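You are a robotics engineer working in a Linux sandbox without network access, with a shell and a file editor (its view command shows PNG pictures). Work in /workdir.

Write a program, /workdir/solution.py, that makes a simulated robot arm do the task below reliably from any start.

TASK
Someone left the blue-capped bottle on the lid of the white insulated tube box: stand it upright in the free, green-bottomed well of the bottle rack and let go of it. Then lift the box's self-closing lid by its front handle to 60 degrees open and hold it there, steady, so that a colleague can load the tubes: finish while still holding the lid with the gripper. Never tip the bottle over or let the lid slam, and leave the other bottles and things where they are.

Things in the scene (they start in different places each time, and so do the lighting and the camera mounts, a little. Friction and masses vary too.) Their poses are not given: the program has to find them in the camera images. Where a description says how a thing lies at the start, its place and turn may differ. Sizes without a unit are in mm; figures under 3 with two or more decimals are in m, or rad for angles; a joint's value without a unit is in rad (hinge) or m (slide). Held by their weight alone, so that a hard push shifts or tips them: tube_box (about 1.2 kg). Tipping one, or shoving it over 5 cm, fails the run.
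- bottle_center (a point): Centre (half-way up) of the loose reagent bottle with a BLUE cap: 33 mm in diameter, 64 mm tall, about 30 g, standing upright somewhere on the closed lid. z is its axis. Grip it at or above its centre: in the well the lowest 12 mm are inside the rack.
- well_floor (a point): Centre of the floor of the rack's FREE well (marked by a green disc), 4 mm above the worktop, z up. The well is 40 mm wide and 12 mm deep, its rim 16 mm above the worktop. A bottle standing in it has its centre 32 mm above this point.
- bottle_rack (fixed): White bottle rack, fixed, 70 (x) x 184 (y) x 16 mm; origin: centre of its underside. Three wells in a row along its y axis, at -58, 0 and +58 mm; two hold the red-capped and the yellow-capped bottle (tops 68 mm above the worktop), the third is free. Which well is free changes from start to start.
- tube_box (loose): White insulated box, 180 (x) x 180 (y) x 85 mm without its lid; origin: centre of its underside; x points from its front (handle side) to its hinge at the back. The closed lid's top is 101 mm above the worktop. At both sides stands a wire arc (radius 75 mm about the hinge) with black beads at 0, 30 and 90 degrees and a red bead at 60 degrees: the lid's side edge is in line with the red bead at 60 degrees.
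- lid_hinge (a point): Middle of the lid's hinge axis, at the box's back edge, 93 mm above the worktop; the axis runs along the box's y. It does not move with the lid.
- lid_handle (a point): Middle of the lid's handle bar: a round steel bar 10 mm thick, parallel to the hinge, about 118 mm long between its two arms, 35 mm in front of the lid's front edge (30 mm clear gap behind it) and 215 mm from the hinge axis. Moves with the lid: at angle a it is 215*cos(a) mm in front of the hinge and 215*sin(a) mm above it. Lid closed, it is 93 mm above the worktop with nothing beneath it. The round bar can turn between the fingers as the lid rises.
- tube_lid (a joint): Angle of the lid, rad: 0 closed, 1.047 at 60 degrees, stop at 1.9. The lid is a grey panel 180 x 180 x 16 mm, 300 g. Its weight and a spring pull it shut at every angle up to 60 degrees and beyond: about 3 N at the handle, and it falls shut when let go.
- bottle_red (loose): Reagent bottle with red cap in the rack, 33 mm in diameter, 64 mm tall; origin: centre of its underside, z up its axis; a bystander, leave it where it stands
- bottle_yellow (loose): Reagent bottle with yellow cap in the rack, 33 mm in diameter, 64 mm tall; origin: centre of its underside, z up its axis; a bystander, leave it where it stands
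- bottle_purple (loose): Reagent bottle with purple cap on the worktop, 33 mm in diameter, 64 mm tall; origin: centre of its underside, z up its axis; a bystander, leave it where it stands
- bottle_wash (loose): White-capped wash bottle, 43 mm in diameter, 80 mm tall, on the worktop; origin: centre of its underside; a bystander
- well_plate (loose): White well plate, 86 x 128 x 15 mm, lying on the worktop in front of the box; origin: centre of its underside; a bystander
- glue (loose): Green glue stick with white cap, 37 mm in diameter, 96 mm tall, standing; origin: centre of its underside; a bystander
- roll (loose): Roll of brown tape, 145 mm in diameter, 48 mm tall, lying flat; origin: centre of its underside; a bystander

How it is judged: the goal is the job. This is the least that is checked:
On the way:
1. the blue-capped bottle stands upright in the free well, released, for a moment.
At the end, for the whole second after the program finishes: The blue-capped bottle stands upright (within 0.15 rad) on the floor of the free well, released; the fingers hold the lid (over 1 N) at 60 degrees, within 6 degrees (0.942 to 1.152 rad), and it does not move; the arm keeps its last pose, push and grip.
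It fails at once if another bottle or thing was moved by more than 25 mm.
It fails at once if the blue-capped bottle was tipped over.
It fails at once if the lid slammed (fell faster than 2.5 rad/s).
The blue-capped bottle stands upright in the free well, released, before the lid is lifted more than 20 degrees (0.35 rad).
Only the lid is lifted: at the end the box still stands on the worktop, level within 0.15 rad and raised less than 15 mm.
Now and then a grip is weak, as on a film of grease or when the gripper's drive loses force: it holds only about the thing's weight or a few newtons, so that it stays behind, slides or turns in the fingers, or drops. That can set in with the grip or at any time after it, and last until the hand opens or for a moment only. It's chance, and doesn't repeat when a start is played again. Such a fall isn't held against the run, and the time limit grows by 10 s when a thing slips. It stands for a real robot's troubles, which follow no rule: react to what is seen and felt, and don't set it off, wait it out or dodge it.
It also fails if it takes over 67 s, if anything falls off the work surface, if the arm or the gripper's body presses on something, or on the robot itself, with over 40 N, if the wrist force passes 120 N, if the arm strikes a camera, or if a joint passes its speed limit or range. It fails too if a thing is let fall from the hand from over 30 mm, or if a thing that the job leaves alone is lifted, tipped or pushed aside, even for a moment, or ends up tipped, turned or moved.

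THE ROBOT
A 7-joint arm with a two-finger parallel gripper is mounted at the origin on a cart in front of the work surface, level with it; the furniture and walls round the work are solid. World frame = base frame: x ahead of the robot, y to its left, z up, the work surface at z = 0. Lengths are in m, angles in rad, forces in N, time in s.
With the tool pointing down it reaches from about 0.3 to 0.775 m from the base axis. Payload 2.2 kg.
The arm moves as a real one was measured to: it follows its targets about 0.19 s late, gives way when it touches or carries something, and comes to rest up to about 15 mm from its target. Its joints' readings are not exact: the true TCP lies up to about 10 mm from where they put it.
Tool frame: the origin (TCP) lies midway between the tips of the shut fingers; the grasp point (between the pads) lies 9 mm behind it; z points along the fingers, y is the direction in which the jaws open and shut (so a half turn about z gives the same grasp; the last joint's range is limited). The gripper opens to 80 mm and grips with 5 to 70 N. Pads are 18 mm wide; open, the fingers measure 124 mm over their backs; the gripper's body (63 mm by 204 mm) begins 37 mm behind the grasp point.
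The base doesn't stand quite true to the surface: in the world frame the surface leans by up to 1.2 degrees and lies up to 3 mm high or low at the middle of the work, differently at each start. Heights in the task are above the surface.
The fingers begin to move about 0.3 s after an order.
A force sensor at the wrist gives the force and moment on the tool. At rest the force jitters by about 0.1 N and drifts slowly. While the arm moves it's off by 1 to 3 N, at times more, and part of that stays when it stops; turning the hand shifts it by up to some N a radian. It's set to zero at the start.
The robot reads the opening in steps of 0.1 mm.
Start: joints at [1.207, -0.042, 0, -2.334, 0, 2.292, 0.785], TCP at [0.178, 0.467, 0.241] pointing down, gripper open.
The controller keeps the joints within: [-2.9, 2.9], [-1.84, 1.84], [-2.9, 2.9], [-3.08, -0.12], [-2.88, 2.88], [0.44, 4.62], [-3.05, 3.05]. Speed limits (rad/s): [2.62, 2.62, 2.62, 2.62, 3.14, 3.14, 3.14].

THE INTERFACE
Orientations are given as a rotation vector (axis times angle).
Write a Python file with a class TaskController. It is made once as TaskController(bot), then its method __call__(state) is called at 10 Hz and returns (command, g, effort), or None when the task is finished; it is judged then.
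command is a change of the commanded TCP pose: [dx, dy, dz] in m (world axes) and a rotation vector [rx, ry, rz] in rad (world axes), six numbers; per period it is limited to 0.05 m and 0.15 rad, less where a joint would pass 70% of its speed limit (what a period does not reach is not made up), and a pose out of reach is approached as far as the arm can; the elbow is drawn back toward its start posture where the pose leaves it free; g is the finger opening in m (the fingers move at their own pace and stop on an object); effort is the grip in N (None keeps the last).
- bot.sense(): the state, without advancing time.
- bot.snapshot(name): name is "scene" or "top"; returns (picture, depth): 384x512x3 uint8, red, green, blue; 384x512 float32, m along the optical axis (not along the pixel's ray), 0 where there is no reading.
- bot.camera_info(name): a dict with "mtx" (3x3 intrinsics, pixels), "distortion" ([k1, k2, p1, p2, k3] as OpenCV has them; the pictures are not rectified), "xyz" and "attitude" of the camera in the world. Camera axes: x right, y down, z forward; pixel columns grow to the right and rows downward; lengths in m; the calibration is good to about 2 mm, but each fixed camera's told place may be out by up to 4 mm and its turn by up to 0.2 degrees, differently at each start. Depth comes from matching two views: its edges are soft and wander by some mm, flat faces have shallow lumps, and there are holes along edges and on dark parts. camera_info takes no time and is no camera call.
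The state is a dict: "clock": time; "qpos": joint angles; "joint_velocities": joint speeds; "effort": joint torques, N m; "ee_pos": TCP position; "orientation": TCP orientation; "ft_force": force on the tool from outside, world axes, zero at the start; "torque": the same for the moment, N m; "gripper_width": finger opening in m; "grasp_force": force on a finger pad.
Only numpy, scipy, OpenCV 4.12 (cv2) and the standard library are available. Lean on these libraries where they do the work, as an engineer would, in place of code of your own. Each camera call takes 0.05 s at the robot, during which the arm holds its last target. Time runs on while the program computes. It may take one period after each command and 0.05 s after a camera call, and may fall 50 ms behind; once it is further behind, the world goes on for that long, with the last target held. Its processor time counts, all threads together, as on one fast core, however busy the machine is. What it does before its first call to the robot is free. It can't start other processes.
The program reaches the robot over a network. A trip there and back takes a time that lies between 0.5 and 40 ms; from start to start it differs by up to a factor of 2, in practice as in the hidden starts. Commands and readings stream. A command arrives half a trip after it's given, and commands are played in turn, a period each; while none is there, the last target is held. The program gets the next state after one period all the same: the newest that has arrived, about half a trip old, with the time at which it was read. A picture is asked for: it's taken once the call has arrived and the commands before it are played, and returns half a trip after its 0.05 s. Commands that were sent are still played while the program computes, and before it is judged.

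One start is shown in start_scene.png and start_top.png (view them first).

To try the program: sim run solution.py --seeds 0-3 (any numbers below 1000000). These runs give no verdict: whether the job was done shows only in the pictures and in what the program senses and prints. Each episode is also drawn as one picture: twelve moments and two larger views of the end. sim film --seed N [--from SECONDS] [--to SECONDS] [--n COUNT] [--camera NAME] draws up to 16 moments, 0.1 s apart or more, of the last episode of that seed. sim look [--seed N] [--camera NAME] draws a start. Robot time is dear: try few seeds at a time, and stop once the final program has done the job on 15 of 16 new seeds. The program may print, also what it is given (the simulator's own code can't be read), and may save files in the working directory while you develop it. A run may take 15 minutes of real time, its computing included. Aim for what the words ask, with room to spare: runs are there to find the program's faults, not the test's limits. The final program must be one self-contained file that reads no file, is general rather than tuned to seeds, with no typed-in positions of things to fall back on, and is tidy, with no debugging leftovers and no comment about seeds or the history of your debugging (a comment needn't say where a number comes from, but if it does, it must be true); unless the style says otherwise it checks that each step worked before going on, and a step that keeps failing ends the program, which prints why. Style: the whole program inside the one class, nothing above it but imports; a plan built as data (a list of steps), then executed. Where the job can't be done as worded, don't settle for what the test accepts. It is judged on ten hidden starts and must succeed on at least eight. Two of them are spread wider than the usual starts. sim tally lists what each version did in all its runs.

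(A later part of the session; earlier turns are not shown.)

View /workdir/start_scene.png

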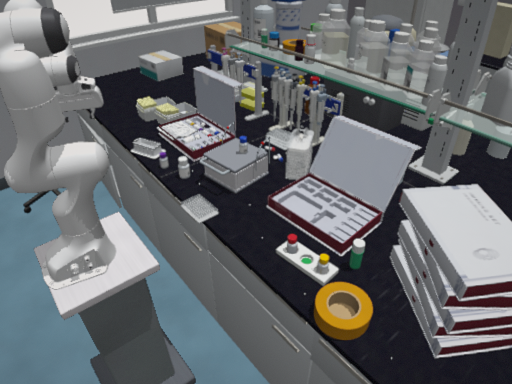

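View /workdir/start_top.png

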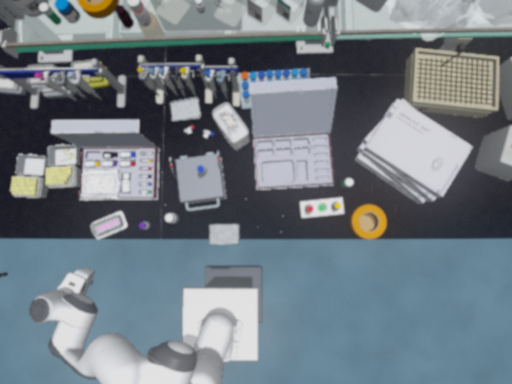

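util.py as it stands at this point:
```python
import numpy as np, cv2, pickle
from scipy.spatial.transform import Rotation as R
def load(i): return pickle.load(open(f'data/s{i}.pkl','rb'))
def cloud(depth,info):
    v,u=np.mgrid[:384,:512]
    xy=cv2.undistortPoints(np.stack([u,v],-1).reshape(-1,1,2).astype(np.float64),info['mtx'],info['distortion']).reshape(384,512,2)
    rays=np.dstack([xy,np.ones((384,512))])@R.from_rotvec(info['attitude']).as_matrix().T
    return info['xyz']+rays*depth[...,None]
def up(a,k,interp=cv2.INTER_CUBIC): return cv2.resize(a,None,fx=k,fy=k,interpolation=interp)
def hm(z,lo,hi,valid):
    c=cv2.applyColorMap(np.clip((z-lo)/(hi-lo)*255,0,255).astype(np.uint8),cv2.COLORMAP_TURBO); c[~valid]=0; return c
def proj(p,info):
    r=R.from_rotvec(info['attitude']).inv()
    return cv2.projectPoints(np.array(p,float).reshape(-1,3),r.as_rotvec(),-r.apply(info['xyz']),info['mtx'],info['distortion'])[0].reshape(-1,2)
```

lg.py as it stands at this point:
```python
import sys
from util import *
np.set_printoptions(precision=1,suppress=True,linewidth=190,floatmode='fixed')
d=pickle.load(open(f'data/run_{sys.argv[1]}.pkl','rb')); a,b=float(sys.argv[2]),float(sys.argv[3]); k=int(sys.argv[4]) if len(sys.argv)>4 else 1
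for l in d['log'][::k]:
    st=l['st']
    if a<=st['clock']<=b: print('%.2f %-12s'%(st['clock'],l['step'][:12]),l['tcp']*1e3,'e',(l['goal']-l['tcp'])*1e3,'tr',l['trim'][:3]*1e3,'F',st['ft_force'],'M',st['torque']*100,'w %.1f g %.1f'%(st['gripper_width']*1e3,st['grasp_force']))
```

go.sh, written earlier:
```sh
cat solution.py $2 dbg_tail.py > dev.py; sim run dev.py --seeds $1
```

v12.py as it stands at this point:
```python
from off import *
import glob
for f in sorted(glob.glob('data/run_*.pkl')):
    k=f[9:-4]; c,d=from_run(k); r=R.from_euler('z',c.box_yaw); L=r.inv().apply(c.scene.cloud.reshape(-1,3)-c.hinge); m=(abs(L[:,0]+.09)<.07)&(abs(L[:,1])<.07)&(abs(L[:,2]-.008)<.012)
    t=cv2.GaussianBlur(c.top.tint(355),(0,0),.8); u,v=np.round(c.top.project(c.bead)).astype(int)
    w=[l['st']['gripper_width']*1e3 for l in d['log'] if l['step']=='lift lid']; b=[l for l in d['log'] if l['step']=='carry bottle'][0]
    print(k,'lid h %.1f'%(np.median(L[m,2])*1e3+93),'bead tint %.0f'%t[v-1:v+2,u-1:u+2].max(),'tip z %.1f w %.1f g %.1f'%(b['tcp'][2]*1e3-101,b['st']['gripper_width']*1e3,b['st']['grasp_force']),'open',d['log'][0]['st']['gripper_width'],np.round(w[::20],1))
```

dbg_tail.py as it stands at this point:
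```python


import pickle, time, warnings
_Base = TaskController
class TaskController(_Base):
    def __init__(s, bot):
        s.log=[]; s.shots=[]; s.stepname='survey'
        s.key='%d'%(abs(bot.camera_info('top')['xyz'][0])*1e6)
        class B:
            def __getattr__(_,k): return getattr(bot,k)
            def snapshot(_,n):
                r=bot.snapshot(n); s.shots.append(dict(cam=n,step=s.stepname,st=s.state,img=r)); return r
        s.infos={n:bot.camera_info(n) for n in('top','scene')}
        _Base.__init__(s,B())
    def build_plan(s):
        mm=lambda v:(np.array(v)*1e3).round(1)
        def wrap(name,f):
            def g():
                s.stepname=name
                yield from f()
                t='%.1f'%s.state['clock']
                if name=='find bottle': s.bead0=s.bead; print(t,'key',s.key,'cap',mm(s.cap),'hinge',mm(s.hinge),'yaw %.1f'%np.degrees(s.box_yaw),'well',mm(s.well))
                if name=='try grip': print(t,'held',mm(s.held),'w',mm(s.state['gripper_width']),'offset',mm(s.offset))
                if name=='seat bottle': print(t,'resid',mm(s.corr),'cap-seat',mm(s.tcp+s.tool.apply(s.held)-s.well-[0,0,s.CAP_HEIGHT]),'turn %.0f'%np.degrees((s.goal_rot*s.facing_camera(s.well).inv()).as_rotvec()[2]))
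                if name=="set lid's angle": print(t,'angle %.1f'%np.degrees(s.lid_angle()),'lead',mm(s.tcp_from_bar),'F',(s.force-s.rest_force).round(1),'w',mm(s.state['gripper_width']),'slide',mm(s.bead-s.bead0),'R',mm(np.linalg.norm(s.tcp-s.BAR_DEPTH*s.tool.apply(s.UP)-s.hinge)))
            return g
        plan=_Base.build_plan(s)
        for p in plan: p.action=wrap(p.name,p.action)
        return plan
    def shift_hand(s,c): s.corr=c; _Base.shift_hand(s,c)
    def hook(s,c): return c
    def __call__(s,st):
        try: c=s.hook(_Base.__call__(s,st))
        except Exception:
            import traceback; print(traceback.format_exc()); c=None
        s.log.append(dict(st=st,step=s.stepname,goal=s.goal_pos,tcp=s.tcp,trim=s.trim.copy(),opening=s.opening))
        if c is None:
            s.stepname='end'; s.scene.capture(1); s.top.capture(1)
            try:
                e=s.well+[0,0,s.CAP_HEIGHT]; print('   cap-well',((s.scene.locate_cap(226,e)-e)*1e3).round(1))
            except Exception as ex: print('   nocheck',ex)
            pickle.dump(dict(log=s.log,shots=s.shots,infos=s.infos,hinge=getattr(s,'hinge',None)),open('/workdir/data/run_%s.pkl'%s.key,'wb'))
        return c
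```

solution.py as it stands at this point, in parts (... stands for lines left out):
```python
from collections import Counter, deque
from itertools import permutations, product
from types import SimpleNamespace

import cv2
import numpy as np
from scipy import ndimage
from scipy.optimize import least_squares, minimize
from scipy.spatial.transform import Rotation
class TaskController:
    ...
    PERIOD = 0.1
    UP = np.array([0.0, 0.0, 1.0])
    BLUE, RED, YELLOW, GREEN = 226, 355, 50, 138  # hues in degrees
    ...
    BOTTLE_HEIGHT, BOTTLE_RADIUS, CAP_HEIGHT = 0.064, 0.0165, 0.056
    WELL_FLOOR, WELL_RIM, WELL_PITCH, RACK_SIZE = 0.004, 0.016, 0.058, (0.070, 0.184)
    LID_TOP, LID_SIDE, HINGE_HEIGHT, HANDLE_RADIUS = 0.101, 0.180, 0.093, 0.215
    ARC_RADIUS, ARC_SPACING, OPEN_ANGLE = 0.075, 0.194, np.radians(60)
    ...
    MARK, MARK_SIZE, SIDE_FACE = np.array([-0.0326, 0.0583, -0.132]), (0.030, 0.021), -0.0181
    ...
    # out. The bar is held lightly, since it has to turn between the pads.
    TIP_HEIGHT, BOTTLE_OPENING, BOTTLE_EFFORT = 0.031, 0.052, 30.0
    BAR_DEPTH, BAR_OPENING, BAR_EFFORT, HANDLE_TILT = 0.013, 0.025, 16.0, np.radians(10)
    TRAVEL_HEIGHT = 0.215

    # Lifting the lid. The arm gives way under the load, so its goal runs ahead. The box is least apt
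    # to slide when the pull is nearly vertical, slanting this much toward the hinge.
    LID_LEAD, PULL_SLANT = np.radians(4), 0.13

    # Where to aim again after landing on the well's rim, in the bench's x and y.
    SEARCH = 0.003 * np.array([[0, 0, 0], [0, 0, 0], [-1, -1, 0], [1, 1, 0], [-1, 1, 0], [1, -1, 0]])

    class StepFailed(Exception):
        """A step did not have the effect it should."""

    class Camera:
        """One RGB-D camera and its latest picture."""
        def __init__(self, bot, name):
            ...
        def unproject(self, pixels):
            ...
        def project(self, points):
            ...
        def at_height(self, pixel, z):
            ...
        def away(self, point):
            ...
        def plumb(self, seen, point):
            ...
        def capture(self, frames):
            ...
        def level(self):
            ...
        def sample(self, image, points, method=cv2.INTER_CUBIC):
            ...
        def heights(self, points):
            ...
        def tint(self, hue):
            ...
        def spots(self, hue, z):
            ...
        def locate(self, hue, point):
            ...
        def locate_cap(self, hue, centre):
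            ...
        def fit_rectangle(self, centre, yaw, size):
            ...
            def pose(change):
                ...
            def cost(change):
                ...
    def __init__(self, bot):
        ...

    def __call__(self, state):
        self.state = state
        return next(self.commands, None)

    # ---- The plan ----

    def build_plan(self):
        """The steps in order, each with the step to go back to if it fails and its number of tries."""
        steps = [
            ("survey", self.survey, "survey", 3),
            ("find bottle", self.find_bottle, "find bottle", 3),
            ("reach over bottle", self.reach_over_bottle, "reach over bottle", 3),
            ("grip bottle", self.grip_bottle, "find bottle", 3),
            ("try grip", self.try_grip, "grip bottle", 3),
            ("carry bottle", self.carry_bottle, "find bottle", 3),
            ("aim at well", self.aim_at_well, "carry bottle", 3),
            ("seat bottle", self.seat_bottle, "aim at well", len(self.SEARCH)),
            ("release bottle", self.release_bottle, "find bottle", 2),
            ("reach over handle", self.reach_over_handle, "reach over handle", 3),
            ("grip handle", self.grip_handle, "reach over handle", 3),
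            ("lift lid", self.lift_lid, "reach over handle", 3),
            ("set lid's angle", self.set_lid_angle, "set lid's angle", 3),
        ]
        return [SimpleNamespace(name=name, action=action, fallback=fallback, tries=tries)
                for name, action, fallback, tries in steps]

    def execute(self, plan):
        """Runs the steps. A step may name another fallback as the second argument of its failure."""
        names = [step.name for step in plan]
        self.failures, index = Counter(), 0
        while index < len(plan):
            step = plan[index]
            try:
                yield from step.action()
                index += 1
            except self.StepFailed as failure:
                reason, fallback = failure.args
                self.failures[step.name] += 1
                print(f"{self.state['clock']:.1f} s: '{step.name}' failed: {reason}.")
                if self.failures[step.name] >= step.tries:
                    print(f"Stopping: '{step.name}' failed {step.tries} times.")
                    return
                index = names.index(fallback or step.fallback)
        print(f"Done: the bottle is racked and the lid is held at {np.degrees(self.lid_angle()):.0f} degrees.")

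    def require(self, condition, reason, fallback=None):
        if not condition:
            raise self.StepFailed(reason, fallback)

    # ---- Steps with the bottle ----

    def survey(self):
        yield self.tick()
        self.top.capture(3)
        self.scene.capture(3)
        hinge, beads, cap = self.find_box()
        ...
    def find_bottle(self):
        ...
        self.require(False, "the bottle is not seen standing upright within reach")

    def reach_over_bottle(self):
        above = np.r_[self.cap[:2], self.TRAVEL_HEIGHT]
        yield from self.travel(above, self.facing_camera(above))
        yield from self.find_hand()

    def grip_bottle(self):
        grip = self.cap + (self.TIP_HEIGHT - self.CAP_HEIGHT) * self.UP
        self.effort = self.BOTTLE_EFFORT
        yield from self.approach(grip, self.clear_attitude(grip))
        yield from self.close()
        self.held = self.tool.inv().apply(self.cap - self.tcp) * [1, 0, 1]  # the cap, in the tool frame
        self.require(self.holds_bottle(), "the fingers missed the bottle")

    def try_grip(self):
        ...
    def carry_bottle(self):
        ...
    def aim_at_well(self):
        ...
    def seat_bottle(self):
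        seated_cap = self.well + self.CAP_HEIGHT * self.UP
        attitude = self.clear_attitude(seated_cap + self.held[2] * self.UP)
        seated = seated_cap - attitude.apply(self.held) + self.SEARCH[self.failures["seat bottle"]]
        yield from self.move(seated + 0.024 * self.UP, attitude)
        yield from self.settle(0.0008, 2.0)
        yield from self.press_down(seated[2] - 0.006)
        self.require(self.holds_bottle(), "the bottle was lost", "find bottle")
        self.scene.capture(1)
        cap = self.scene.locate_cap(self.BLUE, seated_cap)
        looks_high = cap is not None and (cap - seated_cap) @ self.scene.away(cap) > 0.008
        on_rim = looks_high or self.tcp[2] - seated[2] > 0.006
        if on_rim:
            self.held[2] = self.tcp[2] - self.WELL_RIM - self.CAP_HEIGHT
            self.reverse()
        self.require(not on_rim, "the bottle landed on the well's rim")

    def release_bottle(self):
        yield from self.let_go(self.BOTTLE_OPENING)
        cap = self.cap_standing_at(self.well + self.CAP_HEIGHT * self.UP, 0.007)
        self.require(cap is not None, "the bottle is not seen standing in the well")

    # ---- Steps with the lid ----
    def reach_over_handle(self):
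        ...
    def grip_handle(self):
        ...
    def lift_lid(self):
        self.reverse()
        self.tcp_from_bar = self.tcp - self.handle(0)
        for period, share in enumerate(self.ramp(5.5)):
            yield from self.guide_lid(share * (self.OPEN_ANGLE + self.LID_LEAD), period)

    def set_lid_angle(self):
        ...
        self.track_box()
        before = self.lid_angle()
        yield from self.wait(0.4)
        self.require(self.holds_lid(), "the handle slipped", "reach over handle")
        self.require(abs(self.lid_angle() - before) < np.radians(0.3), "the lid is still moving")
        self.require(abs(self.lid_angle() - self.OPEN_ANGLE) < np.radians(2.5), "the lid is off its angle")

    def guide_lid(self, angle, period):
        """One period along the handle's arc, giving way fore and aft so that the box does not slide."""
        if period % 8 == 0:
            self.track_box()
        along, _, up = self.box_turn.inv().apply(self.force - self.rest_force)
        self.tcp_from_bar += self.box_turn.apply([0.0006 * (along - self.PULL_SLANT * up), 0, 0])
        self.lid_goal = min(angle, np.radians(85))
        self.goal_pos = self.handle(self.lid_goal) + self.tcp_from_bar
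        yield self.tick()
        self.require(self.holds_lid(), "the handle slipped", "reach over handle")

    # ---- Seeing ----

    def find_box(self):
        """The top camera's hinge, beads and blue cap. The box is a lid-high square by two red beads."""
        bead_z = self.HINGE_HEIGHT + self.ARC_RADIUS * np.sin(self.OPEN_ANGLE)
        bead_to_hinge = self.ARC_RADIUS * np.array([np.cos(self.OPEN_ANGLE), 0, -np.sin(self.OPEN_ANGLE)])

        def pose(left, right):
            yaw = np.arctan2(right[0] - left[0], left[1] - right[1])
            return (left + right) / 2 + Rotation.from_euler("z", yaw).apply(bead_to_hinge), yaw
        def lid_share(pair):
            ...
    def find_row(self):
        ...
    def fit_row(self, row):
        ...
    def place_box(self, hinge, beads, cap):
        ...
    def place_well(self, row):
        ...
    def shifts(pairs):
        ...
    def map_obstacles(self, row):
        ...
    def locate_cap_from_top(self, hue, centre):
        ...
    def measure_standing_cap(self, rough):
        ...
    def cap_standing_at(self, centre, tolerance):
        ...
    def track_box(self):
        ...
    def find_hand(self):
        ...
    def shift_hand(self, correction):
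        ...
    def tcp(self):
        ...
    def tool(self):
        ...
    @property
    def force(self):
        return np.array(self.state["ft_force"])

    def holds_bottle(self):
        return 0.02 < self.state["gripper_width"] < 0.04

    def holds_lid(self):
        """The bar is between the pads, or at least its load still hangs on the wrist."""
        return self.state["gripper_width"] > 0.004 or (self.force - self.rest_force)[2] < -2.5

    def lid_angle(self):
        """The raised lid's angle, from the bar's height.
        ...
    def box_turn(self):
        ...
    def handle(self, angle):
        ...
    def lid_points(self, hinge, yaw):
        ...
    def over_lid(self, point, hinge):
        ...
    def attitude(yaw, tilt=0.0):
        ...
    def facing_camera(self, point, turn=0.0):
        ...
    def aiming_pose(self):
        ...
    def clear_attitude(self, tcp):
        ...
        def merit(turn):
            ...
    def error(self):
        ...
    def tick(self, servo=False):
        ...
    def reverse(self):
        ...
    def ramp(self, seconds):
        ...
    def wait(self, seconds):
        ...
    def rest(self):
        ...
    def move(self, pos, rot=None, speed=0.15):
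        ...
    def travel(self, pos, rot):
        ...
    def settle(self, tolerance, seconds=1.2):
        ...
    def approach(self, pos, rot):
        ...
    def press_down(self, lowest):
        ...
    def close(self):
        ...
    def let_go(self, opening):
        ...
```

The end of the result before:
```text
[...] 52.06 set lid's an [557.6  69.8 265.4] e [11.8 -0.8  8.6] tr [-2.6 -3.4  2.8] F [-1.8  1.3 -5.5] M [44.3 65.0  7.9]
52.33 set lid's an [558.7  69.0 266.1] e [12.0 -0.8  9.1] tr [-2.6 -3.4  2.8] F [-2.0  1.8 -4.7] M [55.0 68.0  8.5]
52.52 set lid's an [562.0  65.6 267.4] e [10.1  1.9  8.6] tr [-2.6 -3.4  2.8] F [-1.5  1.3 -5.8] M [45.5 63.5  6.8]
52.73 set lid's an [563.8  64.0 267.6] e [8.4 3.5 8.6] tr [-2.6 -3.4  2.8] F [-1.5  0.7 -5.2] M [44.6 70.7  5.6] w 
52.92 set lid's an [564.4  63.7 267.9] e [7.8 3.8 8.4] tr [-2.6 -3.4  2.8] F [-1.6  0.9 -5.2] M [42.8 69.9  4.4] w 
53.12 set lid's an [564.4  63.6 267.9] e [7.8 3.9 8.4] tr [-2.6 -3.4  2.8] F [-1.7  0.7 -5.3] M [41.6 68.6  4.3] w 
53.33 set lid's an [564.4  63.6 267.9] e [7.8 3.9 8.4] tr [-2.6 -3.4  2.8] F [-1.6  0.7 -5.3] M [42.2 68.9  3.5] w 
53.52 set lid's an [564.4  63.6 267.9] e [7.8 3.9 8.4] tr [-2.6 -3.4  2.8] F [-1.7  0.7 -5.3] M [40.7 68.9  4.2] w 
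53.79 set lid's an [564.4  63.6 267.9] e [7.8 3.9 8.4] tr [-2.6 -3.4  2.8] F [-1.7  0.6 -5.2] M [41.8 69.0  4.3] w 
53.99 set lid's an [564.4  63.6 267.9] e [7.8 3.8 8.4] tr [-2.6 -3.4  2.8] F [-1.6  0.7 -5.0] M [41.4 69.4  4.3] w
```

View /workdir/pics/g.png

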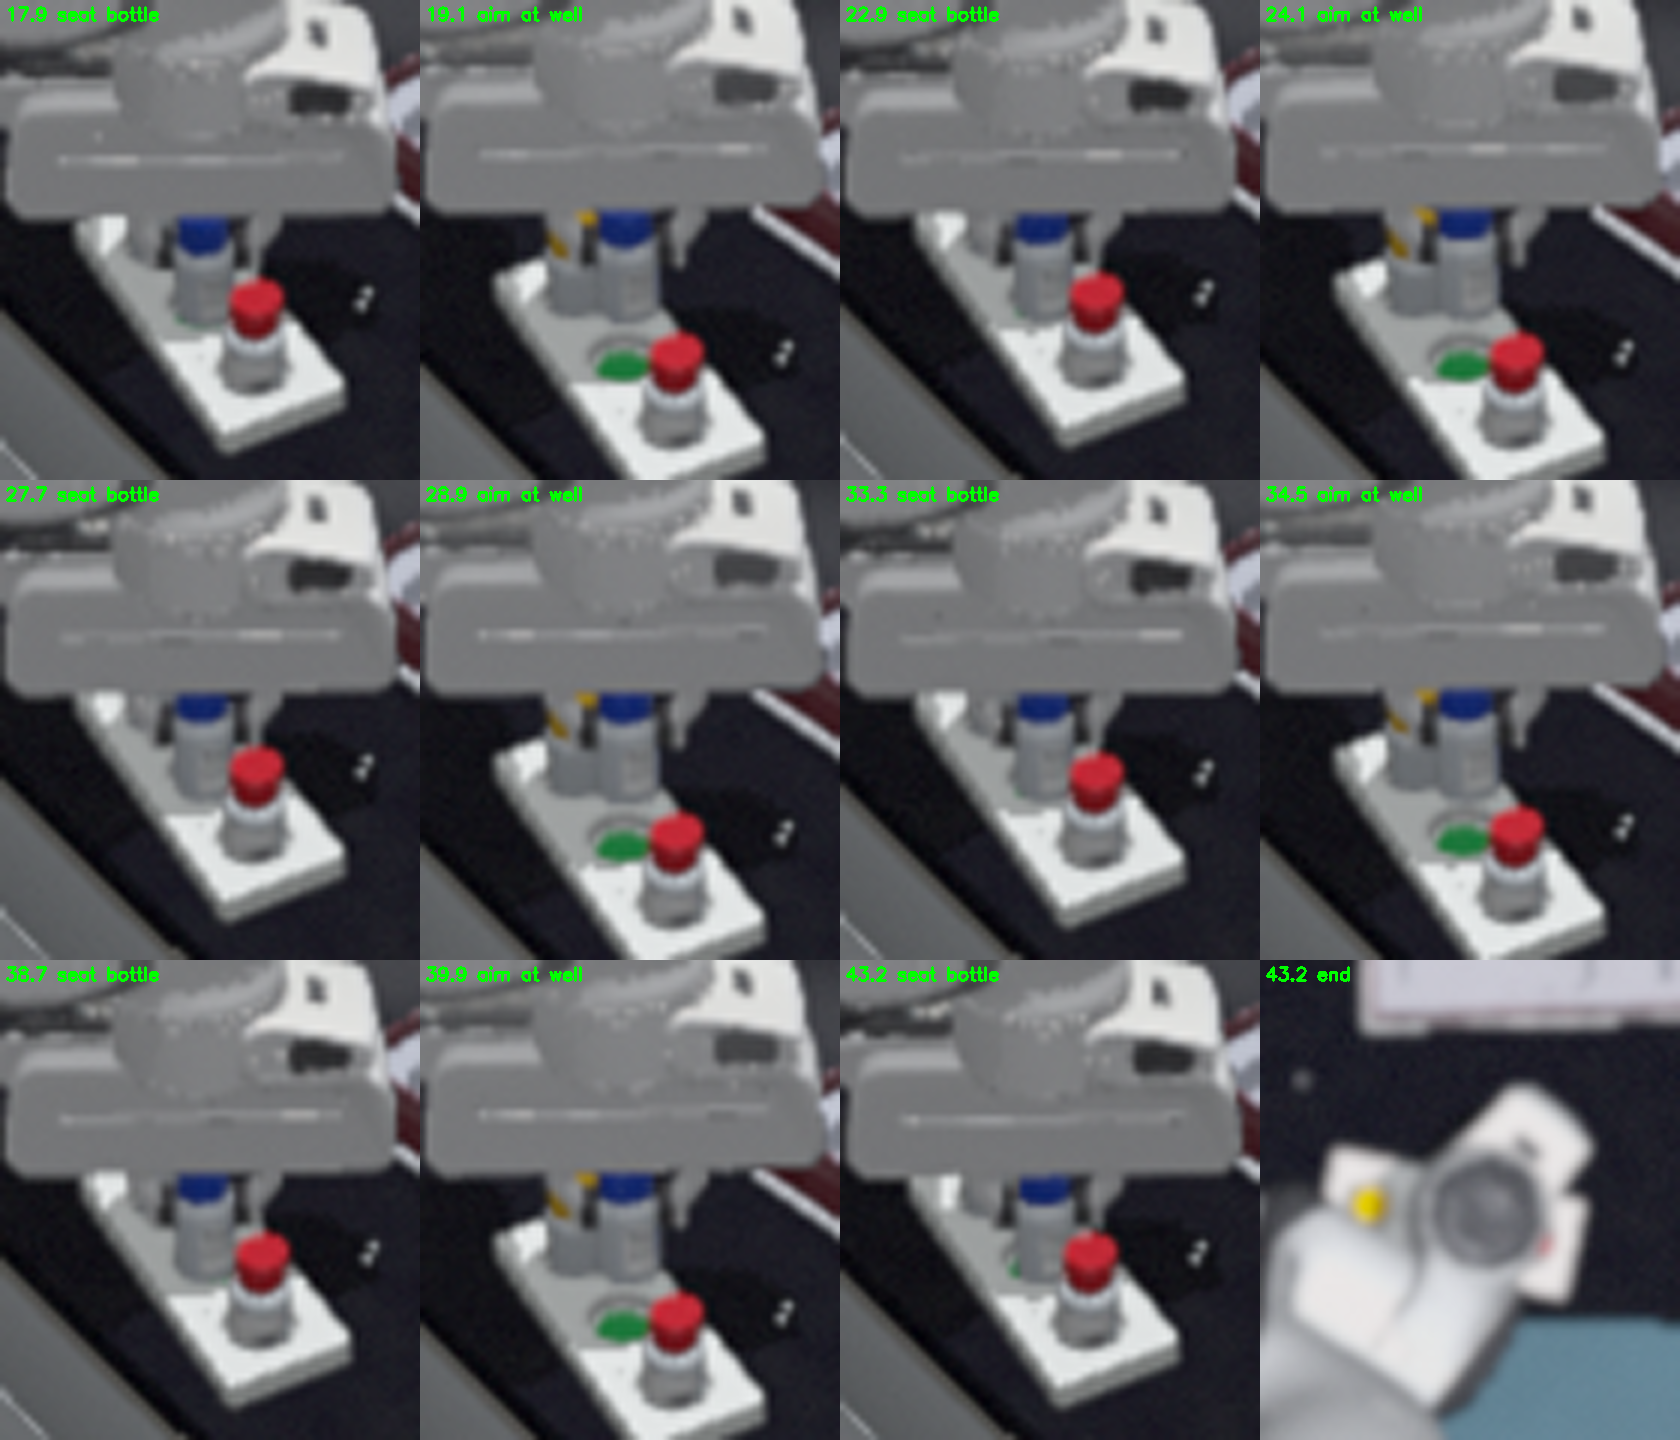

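```bash
cd /workdir; python3 - <<'E'
from util import *
import glob
for f in sorted(glob.glob('data/run_*.pkl')):
    d=pickle.load(open(f,'rb')); print(f,end=' ')
    for st in('try grip','carry bottle','aim at well','seat bottle'):
        g=np.array([(l['st']['grasp_force'],l['st']['gripper_width']*1e3) for l in d['log'] if l['step']==st]); print(st[:5],g.min(0).round(1),g.max(0).round(1),end=' ')
    print()
E
python3 - <<'E'
s=open('/workdir/solution.py').read()
a=s.index("    def build_plan"); b=s.index("    def require")
s=s[:a]+'''    def build_plan(self):
        """The steps in order, each with the step to go back to if it fails and its number of tries."""

        def step(name, action, fallback=None, tries=3, only_as_fallback=False):
            return SimpleNamespace(name=name, action=action, fallback=fallback or name, tries=tries,
                                   only_as_fallback=only_as_fallback)

        return [
            step("survey", self.survey),
            step("find bottle", self.find_bottle),
            step("reach over bottle", self.reach_over_bottle),
            step("put bottle back", self.put_bottle_back, "find bottle", only_as_fallback=True),
            step("grip bottle", self.grip_bottle, "find bottle"),
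            step("lift bottle", self.lift_bottle, "put bottle back", tries=4),
            step("carry bottle", self.carry_bottle, "find bottle"),
            step("aim at well", self.aim_at_well, "put bottle back"),
            step("seat bottle", self.seat_bottle, "aim at well", tries=len(self.SEARCH)),
            step("release bottle", self.release_bottle, "find bottle"),
            step("reach over handle", self.reach_over_handle),
            step("grip handle", self.grip_handle, "reach over handle"),
            step("lift lid", self.lift_lid, "reach over handle"),
            step("set lid's angle", self.set_lid_angle),
        ]

    def execute(self, plan):
        """Runs the steps. A failure may name a fallback other than its step's own."""
        names = [step.name for step in plan]
        failures, index, falling_back = Counter(), 0, False
        while index < len(plan):
            step = plan[index]
            try:
                if falling_back or not step.only_as_fallback:
                    yield from step.action()
                index, falling_back = index + 1, False
            except self.StepFailed as failure:
                reason, fallback = failure.args
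                failures[step.name] += 1
                print(f"{self.state['clock']:.1f} s: '{step.name}' failed: {reason}.")
                if failures[step.name] >= step.tries:
                    print(f"Stopping: '{step.name}' failed {step.tries} times.")
                    return
                index, falling_back = names.index(fallback or step.fallback), True
        print(f"Done: the bottle is racked and the lid is held at {np.degrees(self.lid_angle()):.0f} degrees.")

'''+s[b:]
a=s.index("    def grip_bottle"); b=s.index("    def release_bottle")
s=s[:a]+'''    def put_bottle_back(self):
        """Stands a badly held bottle where it was taken from and lets go, for a fresh grip."""
        if np.linalg.norm((self.goal_pos - self.cap)[:2]) > 0.02:
            yield from self.reach_over_bottle()
        else:
            self.reverse()
        if self.holds_bottle():
            standing = self.cap + self.held[2] * self.UP
            if self.tcp[2] > standing[2] + 0.025:
                yield from self.move(standing + 0.02 * self.UP, self.clear_attitude(standing))
            yield from self.press_down(standing[2] - 0.008)
        yield from self.let_go(self.BOTTLE_OPENING)
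        cap = self.cap_standing_at(self.cap, 0.018)
        self.require(cap is not None, "the bottle does not stand where it was")
        self.cap = cap

    def grip_bottle(self):
        grip = self.cap + (self.TIP_HEIGHT - self.CAP_HEIGHT) * self.UP
        self.effort = self.BOTTLE_EFFORT
        yield from self.approach(grip, self.clear_attitude(grip))
        yield from self.close()
        self.require(self.holds_bottle(), "the fingers missed the bottle")
        self.held = self.tool.inv().apply(self.cap - self.tcp) * [1, 0, 1]  # the cap, in the tool frame
        self.first_grip, self.grip_changed, self.misses = self.state, False, 0

    def lift_bottle(self):
        """Lifts straight up, slowly at first, so that a bottle that slides has not far to fall."""
        self.reverse()
        slow = self.move(self.goal_pos + 0.02 * self.UP, speed=0.03)
        fast = self.move(np.r_[self.goal_pos[:2], self.TRAVEL_HEIGHT])
        for command in chain(slow, fast):
            yield command
            self.feel_grip()
            self.require(not self.grip_changed, "the grip on the bottle gave way")

    def carry_bottle(self):
        for command in self.travel(*self.aiming_pose()):
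            yield command
            self.feel_grip()
            self.require(self.holds_bottle(), "the bottle was lost")

    def aim_at_well(self):
        """Just over the well, measures where the held cap really is."""
        yield from self.move(*self.aiming_pose())
        yield from self.find_hand()
        self.require(self.holds_bottle(), "the bottle was lost", "find bottle")
        expected = self.tcp + self.tool.apply(self.held)
        cap = self.scene.locate_cap(self.BLUE, expected)
        self.require(cap is not None, "the cap is not seen in the hand")
        if (cap - expected) @ self.scene.away(expected) < -0.003:  # it has slid down
            cap = self.scene.plumb(cap, expected)
            self.held[2] += expected[2] - cap[2]
        self.shift_hand((cap - expected) * [1, 1, 0])

    def seat_bottle(self):
        seated_cap = self.well + self.CAP_HEIGHT * self.UP
        attitude = self.clear_attitude(seated_cap + self.held[2] * self.UP)
        seated = seated_cap + attitude.apply(self.SEARCH[self.misses] - self.held)
        yield from self.move(seated + 0.024 * self.UP, attitude)
        yield from self.settle(0.0008, 2.0)
        yield from self.press_down(seated[2] - 0.006)
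        self.feel_grip()
        self.require(self.holds_bottle(), "the bottle was lost", "find bottle")
        self.scene.capture(1)
        cap = self.scene.locate_cap(self.BLUE, seated_cap)
        looks_high = cap is not None and (cap - seated_cap) @ self.scene.away(cap) > 0.008
        if looks_high or self.tcp[2] - seated[2] > 0.006:
            self.held[2] = self.tcp[2] - self.WELL_RIM - self.CAP_HEIGHT
            self.misses += 1
            self.reverse()
            may_have_turned = self.grip_changed or self.state["grasp_force"] < 0.93 * self.effort
            raise self.StepFailed("the bottle landed on the well's rim",
                                  "put bottle back" if may_have_turned else None)

'''+s[b:]
s=s.replace("import permutations, product","import chain, permutations, product")
s=s.replace('''    # Where to aim again after landing on the well's rim, in the bench's x and y.
    SEARCH = 0.003 * np.array([[0, 0, 0], [0, 0, 0], [-1, -1, 0], [1, 1, 0], [-1, 1, 0], [1, -1, 0]])''','''    # Where to aim after each landing on the well's rim, in the tool frame. The first landing tells
    # the bottle's true height, which alone corrects the aim.
    SEARCH = 0.005 * np.array([[0, 0, 0], [0, 0, 0], [1, 0, 0], [-1, 0, 0], [0, 1, 0], [0, -1, 0]])''')
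s=s.replace('''    def holds_lid(self):''','''    def feel_grip(self):
        """Notes if the fingers have closed in or lost force since they took the bottle."""
        self.grip_changed |= (self.state["gripper_width"] < self.first_grip["gripper_width"] - 0.0006
                              or self.state["grasp_force"] < 0.94 * self.first_grip["grasp_force"])

    def holds_lid(self):''')
s=s.replace("        self.tcp_from_bar = self.tcp - self.handle(0)\n","        self.first_hinge, self.tcp_from_bar = self.hinge, self.tcp - self.handle(0)\n")
a=s.index("    def guide_lid"); b=s.index("    # ---- Seeing")
s=s[:a]+'''    def guide_lid(self, angle, period):
        """One period along the handle's arc.

        The box slides easily, so the hand gives way to level forces, but leans against any slide seen.
        """
        if period % 5 == 0:
            self.track_box()
        slide, force = self.hinge - self.first_hinge, self.force - self.rest_force
        wanted = self.box_turn.apply([self.PULL_SLANT * force[2], 0, 0]) + self.SLIDE_STIFFNESS * slide
        self.tcp_from_bar += self.GIVE_RATE * (force - wanted) * [1, 1, 0]
        self.lid_goal = min(angle, np.radians(85))
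        self.goal_pos = self.handle(self.lid_goal) - slide + self.tcp_from_bar
        yield self.tick()
        self.require(self.holds_lid(), "the handle slipped", "reach over handle")

'''+s[b:]
s=s.replace("    LID_LEAD, PULL_SLANT = np.radians(4), 0.13\n","    LID_LEAD, PULL_SLANT = np.radians(4), 0.06\n    GIVE_RATE, SLIDE_STIFFNESS = 0.0006, 100.0  # m per N and period, N per m\n")
open('/workdir/solution.py','w').write(s)
s=open('/workdir/dbg_tail.py').read()
s=s.replace("name=='try grip'","name=='lift bottle'")
open('/workdir/dbg_tail.py','w').write(s)
E
cat > fd.py <<'E'


class TaskController(TaskController):
    once=True
    def seat_bottle(s):
        if s.once:
            s.once=False; w=s.well; s.well=w+[.006,.006,0]; s.grip_changed=True
            try: yield from super().seat_bottle()
            finally: s.well=w
        yield from super().seat_bottle()
E
sh go.sh 12;  cat solution.py dbg_tail.py fd.py > dev.py; sim run dev.py --seeds 11; python3 chk.py 375283 380606
```

View /workdir/pics/g.png

```text
data/run_375283.pkl try g [30.  31.4] [30.  31.4] carry [27.  31.2] [30.  31.4] aim a [27.  31.2] [30.  31.3] seat  [27.  31.2] [30.  31.3] 
data/run_376314.pkl try g [30.  31.2] [30.  31.2] carry [30.  31.2] [30.  31.2] aim a [30.  31.2] [30.  31.2] seat  [30.  31.2] [30.  31.2] 
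data/run_380606.pkl try g [ 0. 26.] [30. 52.] carry [30.  31.3] [30.  31.3] aim a [30.  31.3] [30.  31.3] seat  [30.  31.3] [30.  31.3] 
data/run_387678.pkl try g [30.  31.4] [30.  31.4] carry [30.  31.4] [30.  31.4] aim a [30.  31.4] [30.  31.4] seat  [30.  31.4] [30.  31.4] 
data/run_394854.pkl try g [30.  31.2] [30.  31.2] carry [30.  31.2] [30.  31.2] aim a [30.  31.2] [30.  31.2] seat  [30.  31.2] [30.  31.2] 
data/run_433340.pkl try g [ 3.9 30.6] [30.  31.3] carry [30.  30.6] [30.  30.6] aim a [30.  30.6] [30.  30.6] seat  [30.  30.6] [30.  30.6] 
seed 12: ran (41.87 s)
  peaks (forces smoothed over 0.04 s; joint_speed as a share of its limit): {'wrist_N': 6.91, 'joint_speed': 0.3}
  printed:
    0.9 key 375283 cap [646.2  42.9 156.3] hinge [692.9  89.6  92.3] yaw 0.5 well [ 432.1 -222.1    4. ]
    10.5 held [  0.3  -0.  -24.7] w 31.4 offset [-0.7  5.  -3.4]
    18.0 resid [-0.9 -1.4  0. ] cap-seat [ 0.5 -0.2 -0.4] turn -0
    40.4 angle 59.5 lead [-26.6  -1.3 -12.8] F [-0.7  0.2 -6.9] w 9.4 slide [0.4 1.  0. ] R 220.8
    Done: the bottle is racked and the lid is held at 60 degrees.
       cap-well [0.1 0.9 0. ]
seed 12 drawn, picture: /workdir/pics/film_33_12.png
1 run
seed 11: stopped at 62.67 s: the program stopped with an error, or used up its computing time (62.67 s, 0.21 s of it while the program computed)
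  peaks (forces smoothed over 0.04 s; joint_speed as a share of its limit): {'wrist_N': 6.53, 'joint_speed': 0.25}
  printed:
    Traceback (most recent call last):
      File "/workdir/dev.py", line 839, in __call__
        pickle.dump(dict(log=s.log,shots=s.shots,infos=s.infos,hinge=getattr(s,'hinge',None)),open('/workdir/data/run_%s.pkl'%s.key,'wb'))
        ~~~~~~~~~~~^^^^^^^^^^^^^^^^^^^^^^^^^^^^^^^^^^^^^^^^^^^^^^^^^^^^^^^^^^^^^^^^^^^^^^^^^^^^^^^^^^^^^^^^^^^^^^^^^^^^^^^^^^^^^^^^^^^^^^^
    OSError: [Errno 27] File too large
    1.1 key 380606 cap [535.7  65.6 157.7] hinge [652.4  29.6  93.7] yaw -27.6 well [ 418.6 -400.     4. ]
    10.1 held [ -1.1  -0.  -25.8] w 31.3 offset [-10.1  -0.5   0.7]
    16.8 s: 'seat bottle' failed: the bottle landed on the well's rim.
    32.5 held [ -0.5  -0.  -23.8] w 30.9 offset [-9.   0.  -0.2]
    40.5 resid [1.9 2.6 0. ] cap-seat [ 0.5 -0.4  0.6] turn -0
    62.5 angle 59.6 lead [-15.5  15.9 -12.2] F [ 0.   0.3 -6.3] w 9.4 slide [ 4.7 -1.   0. ] R 219.8
    Done: the bottle is racked and the lid is held at 60 degrees.
       cap-well [ 2.  -0.4  0. ]
seed 11 drawn, picture: /workdir/pics/film_34_11.png
1 run
375283 | release drift 3.0 | grip bottle: off-line 1.9 F 1.6 t 4.3 | grip handle: off-line 1.1 F 4.9 t 4.7 | q5 0.21 q6 3.01
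Traceback (most recent call last):
  File "/workdir/chk.py", line 5, in <module>
    c,d=from_run(k); r=c.box_turn; L=d['log']; out=[k]
        ~~~~~~~~^^^
  File "/workdir/off.py", line 12, in from_run
    d=pickle.load(open(f'data/run_{k}.pkl','rb'))
_pickle.UnpicklingError: pickle data was truncated
```

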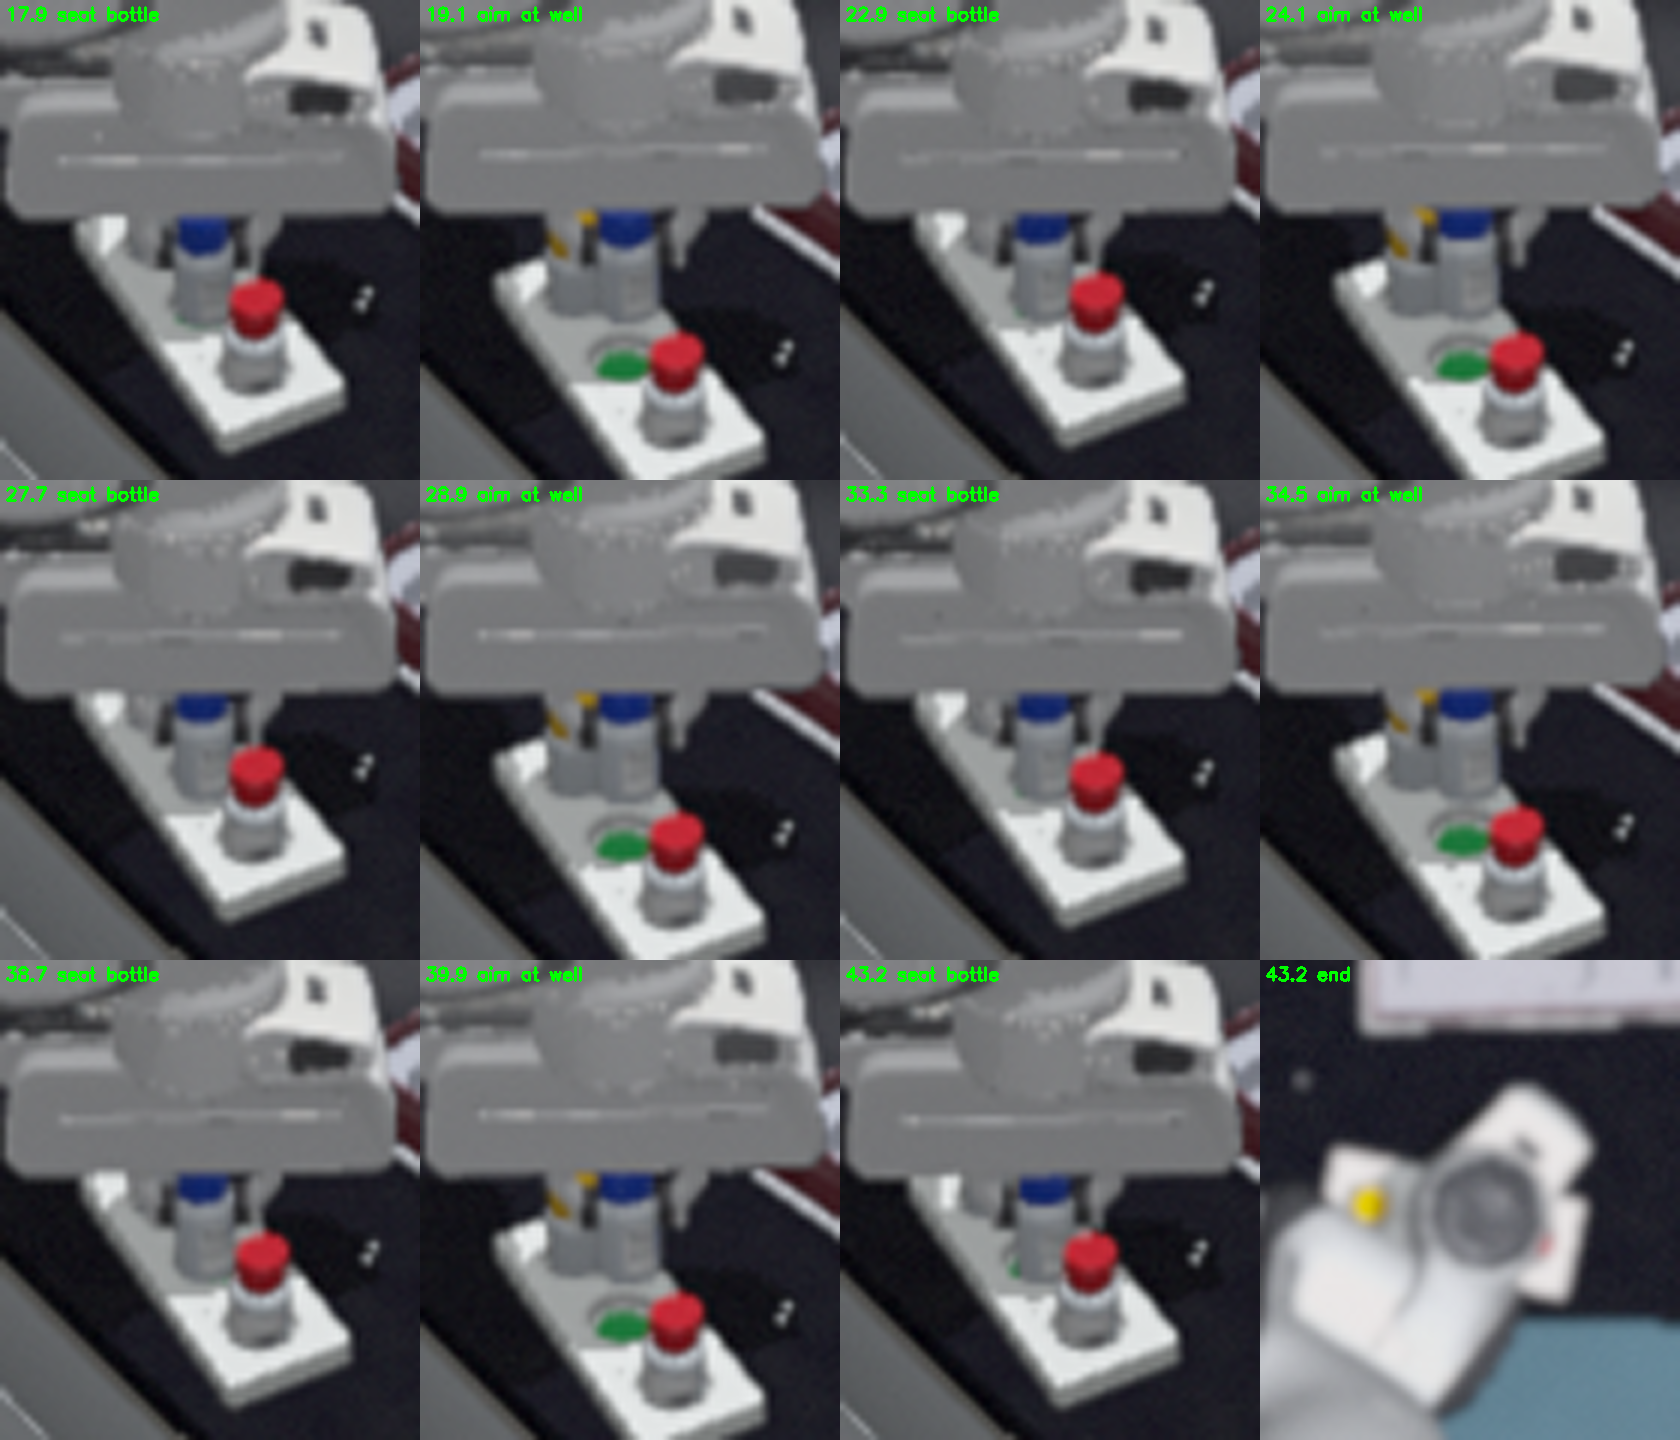

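```bash
cd /workdir; python3 lg.py 433340 8 9.8 | cut -c1-45,85-; python3 - <<'E'
s=open('/workdir/dbg_tail.py').read()
s=s.replace("r=bot.snapshot(n); s.shots.append(","r=bot.snapshot(n)\n                if s.stepname in('survey','end') or (n=='scene' and len(s.shots)<32): s.shots.append(").replace("img=r)); return r","img=r))\n                return r")
open('/workdir/dbg_tail.py','w').write(s)
E
```

```text
8.01 grip bottle  [564.6 124.8 133.1] e [-0.10.3 0.1] M [-3.3  2.1  0.4] w 52.0 g 0.0
8.11 grip bottle  [564.6 124.9 132.9] e [-0.10.4 0.1] M [-4.2  0.8 -1.0] w 52.0 g 0.0
8.21 grip bottle  [564.6 125.0 132.8] e [-0.10.3 0.3] M [-3.4  0.7 -0.9] w 52.0 g 0.0
8.31 grip bottle  [564.5 125.1 132.6] e [-0.10.5 0.3] M [-3.6  0.1  0.9] w 52.0 g 0.0
8.41 grip bottle  [564.5 125.1 132.5] e [-0.10.6 0.1] M [-3.7  1.1  1.3] w 52.0 g 0.0
8.51 grip bottle  [564.5 125.1 132.5] e [-0.10.5 0.2] M [-3.4  1.1 -0.3] w 46.6 g 0.0
8.61 grip bottle  [564.5 125.0 132.5] e [-0.10.4 0.1] M [-3.8  0.5  0.2] w 37.1 g 0.0
8.71 grip bottle  [564.6 125.0 132.5] e [-0.10.3 0.7] M [-3.8  4.5  0.3] w 31.2 g 29.9
8.81 try grip     [564.6 125.0 132.5] e [-0.10.4 0.7] M [-3.2  4.5  1.8] w 31.2 g 29.9
8.91 try grip     [564.8 125.0 132.5] e [-0.3 0.8] M [-5.1 -4.2  1.1] w 31.3 g 6.1
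9.01 try grip     [565.0 125.1 132.7] e [-0.5  0.3 -0.1] M [-3.7  2.0  0.3] w 31.3 g 4.0
9.11 try grip     [566.2 125.1 133.7] e [-1.8 -0.3 -0.0] M [-4.5  0.6  0.2] w 31.3 g 3.9
9.21 try grip     [567.3 124.9 135.2] e [-2.9  0.1 -0.3] M [-3.1 -1.2  0.0] w 30.6 g 30.0
9.31 try grip     [567.9 125.0 137.7] e [-3.5  0.2 -0.7] M [-5.2 -0.6 -0.4] w 30.6 g 30.0
9.41 try grip     [567.9 125.4 141.3] e [-3.4  1.1 -0.7] M [-3.7 -2.1  0.4] w 30.6 g 30.0
9.51 try grip     [567.5 126.0 145.3] e [-3.0 -0.1 -0.6] M [-4.1  0.7  0.6] w 30.6 g 30.0
9.61 try grip     [567.3 126.5 148.9] e [-2.80.4 0.3] M [-4.6 -0.2 -1.1] w 30.6 g 30.0
9.71 try grip     [567.3 126.6 151.0] e [-2.80.2 0.3] M [-3.7 -0.3  0.9] w 30.6 g 30.0
```

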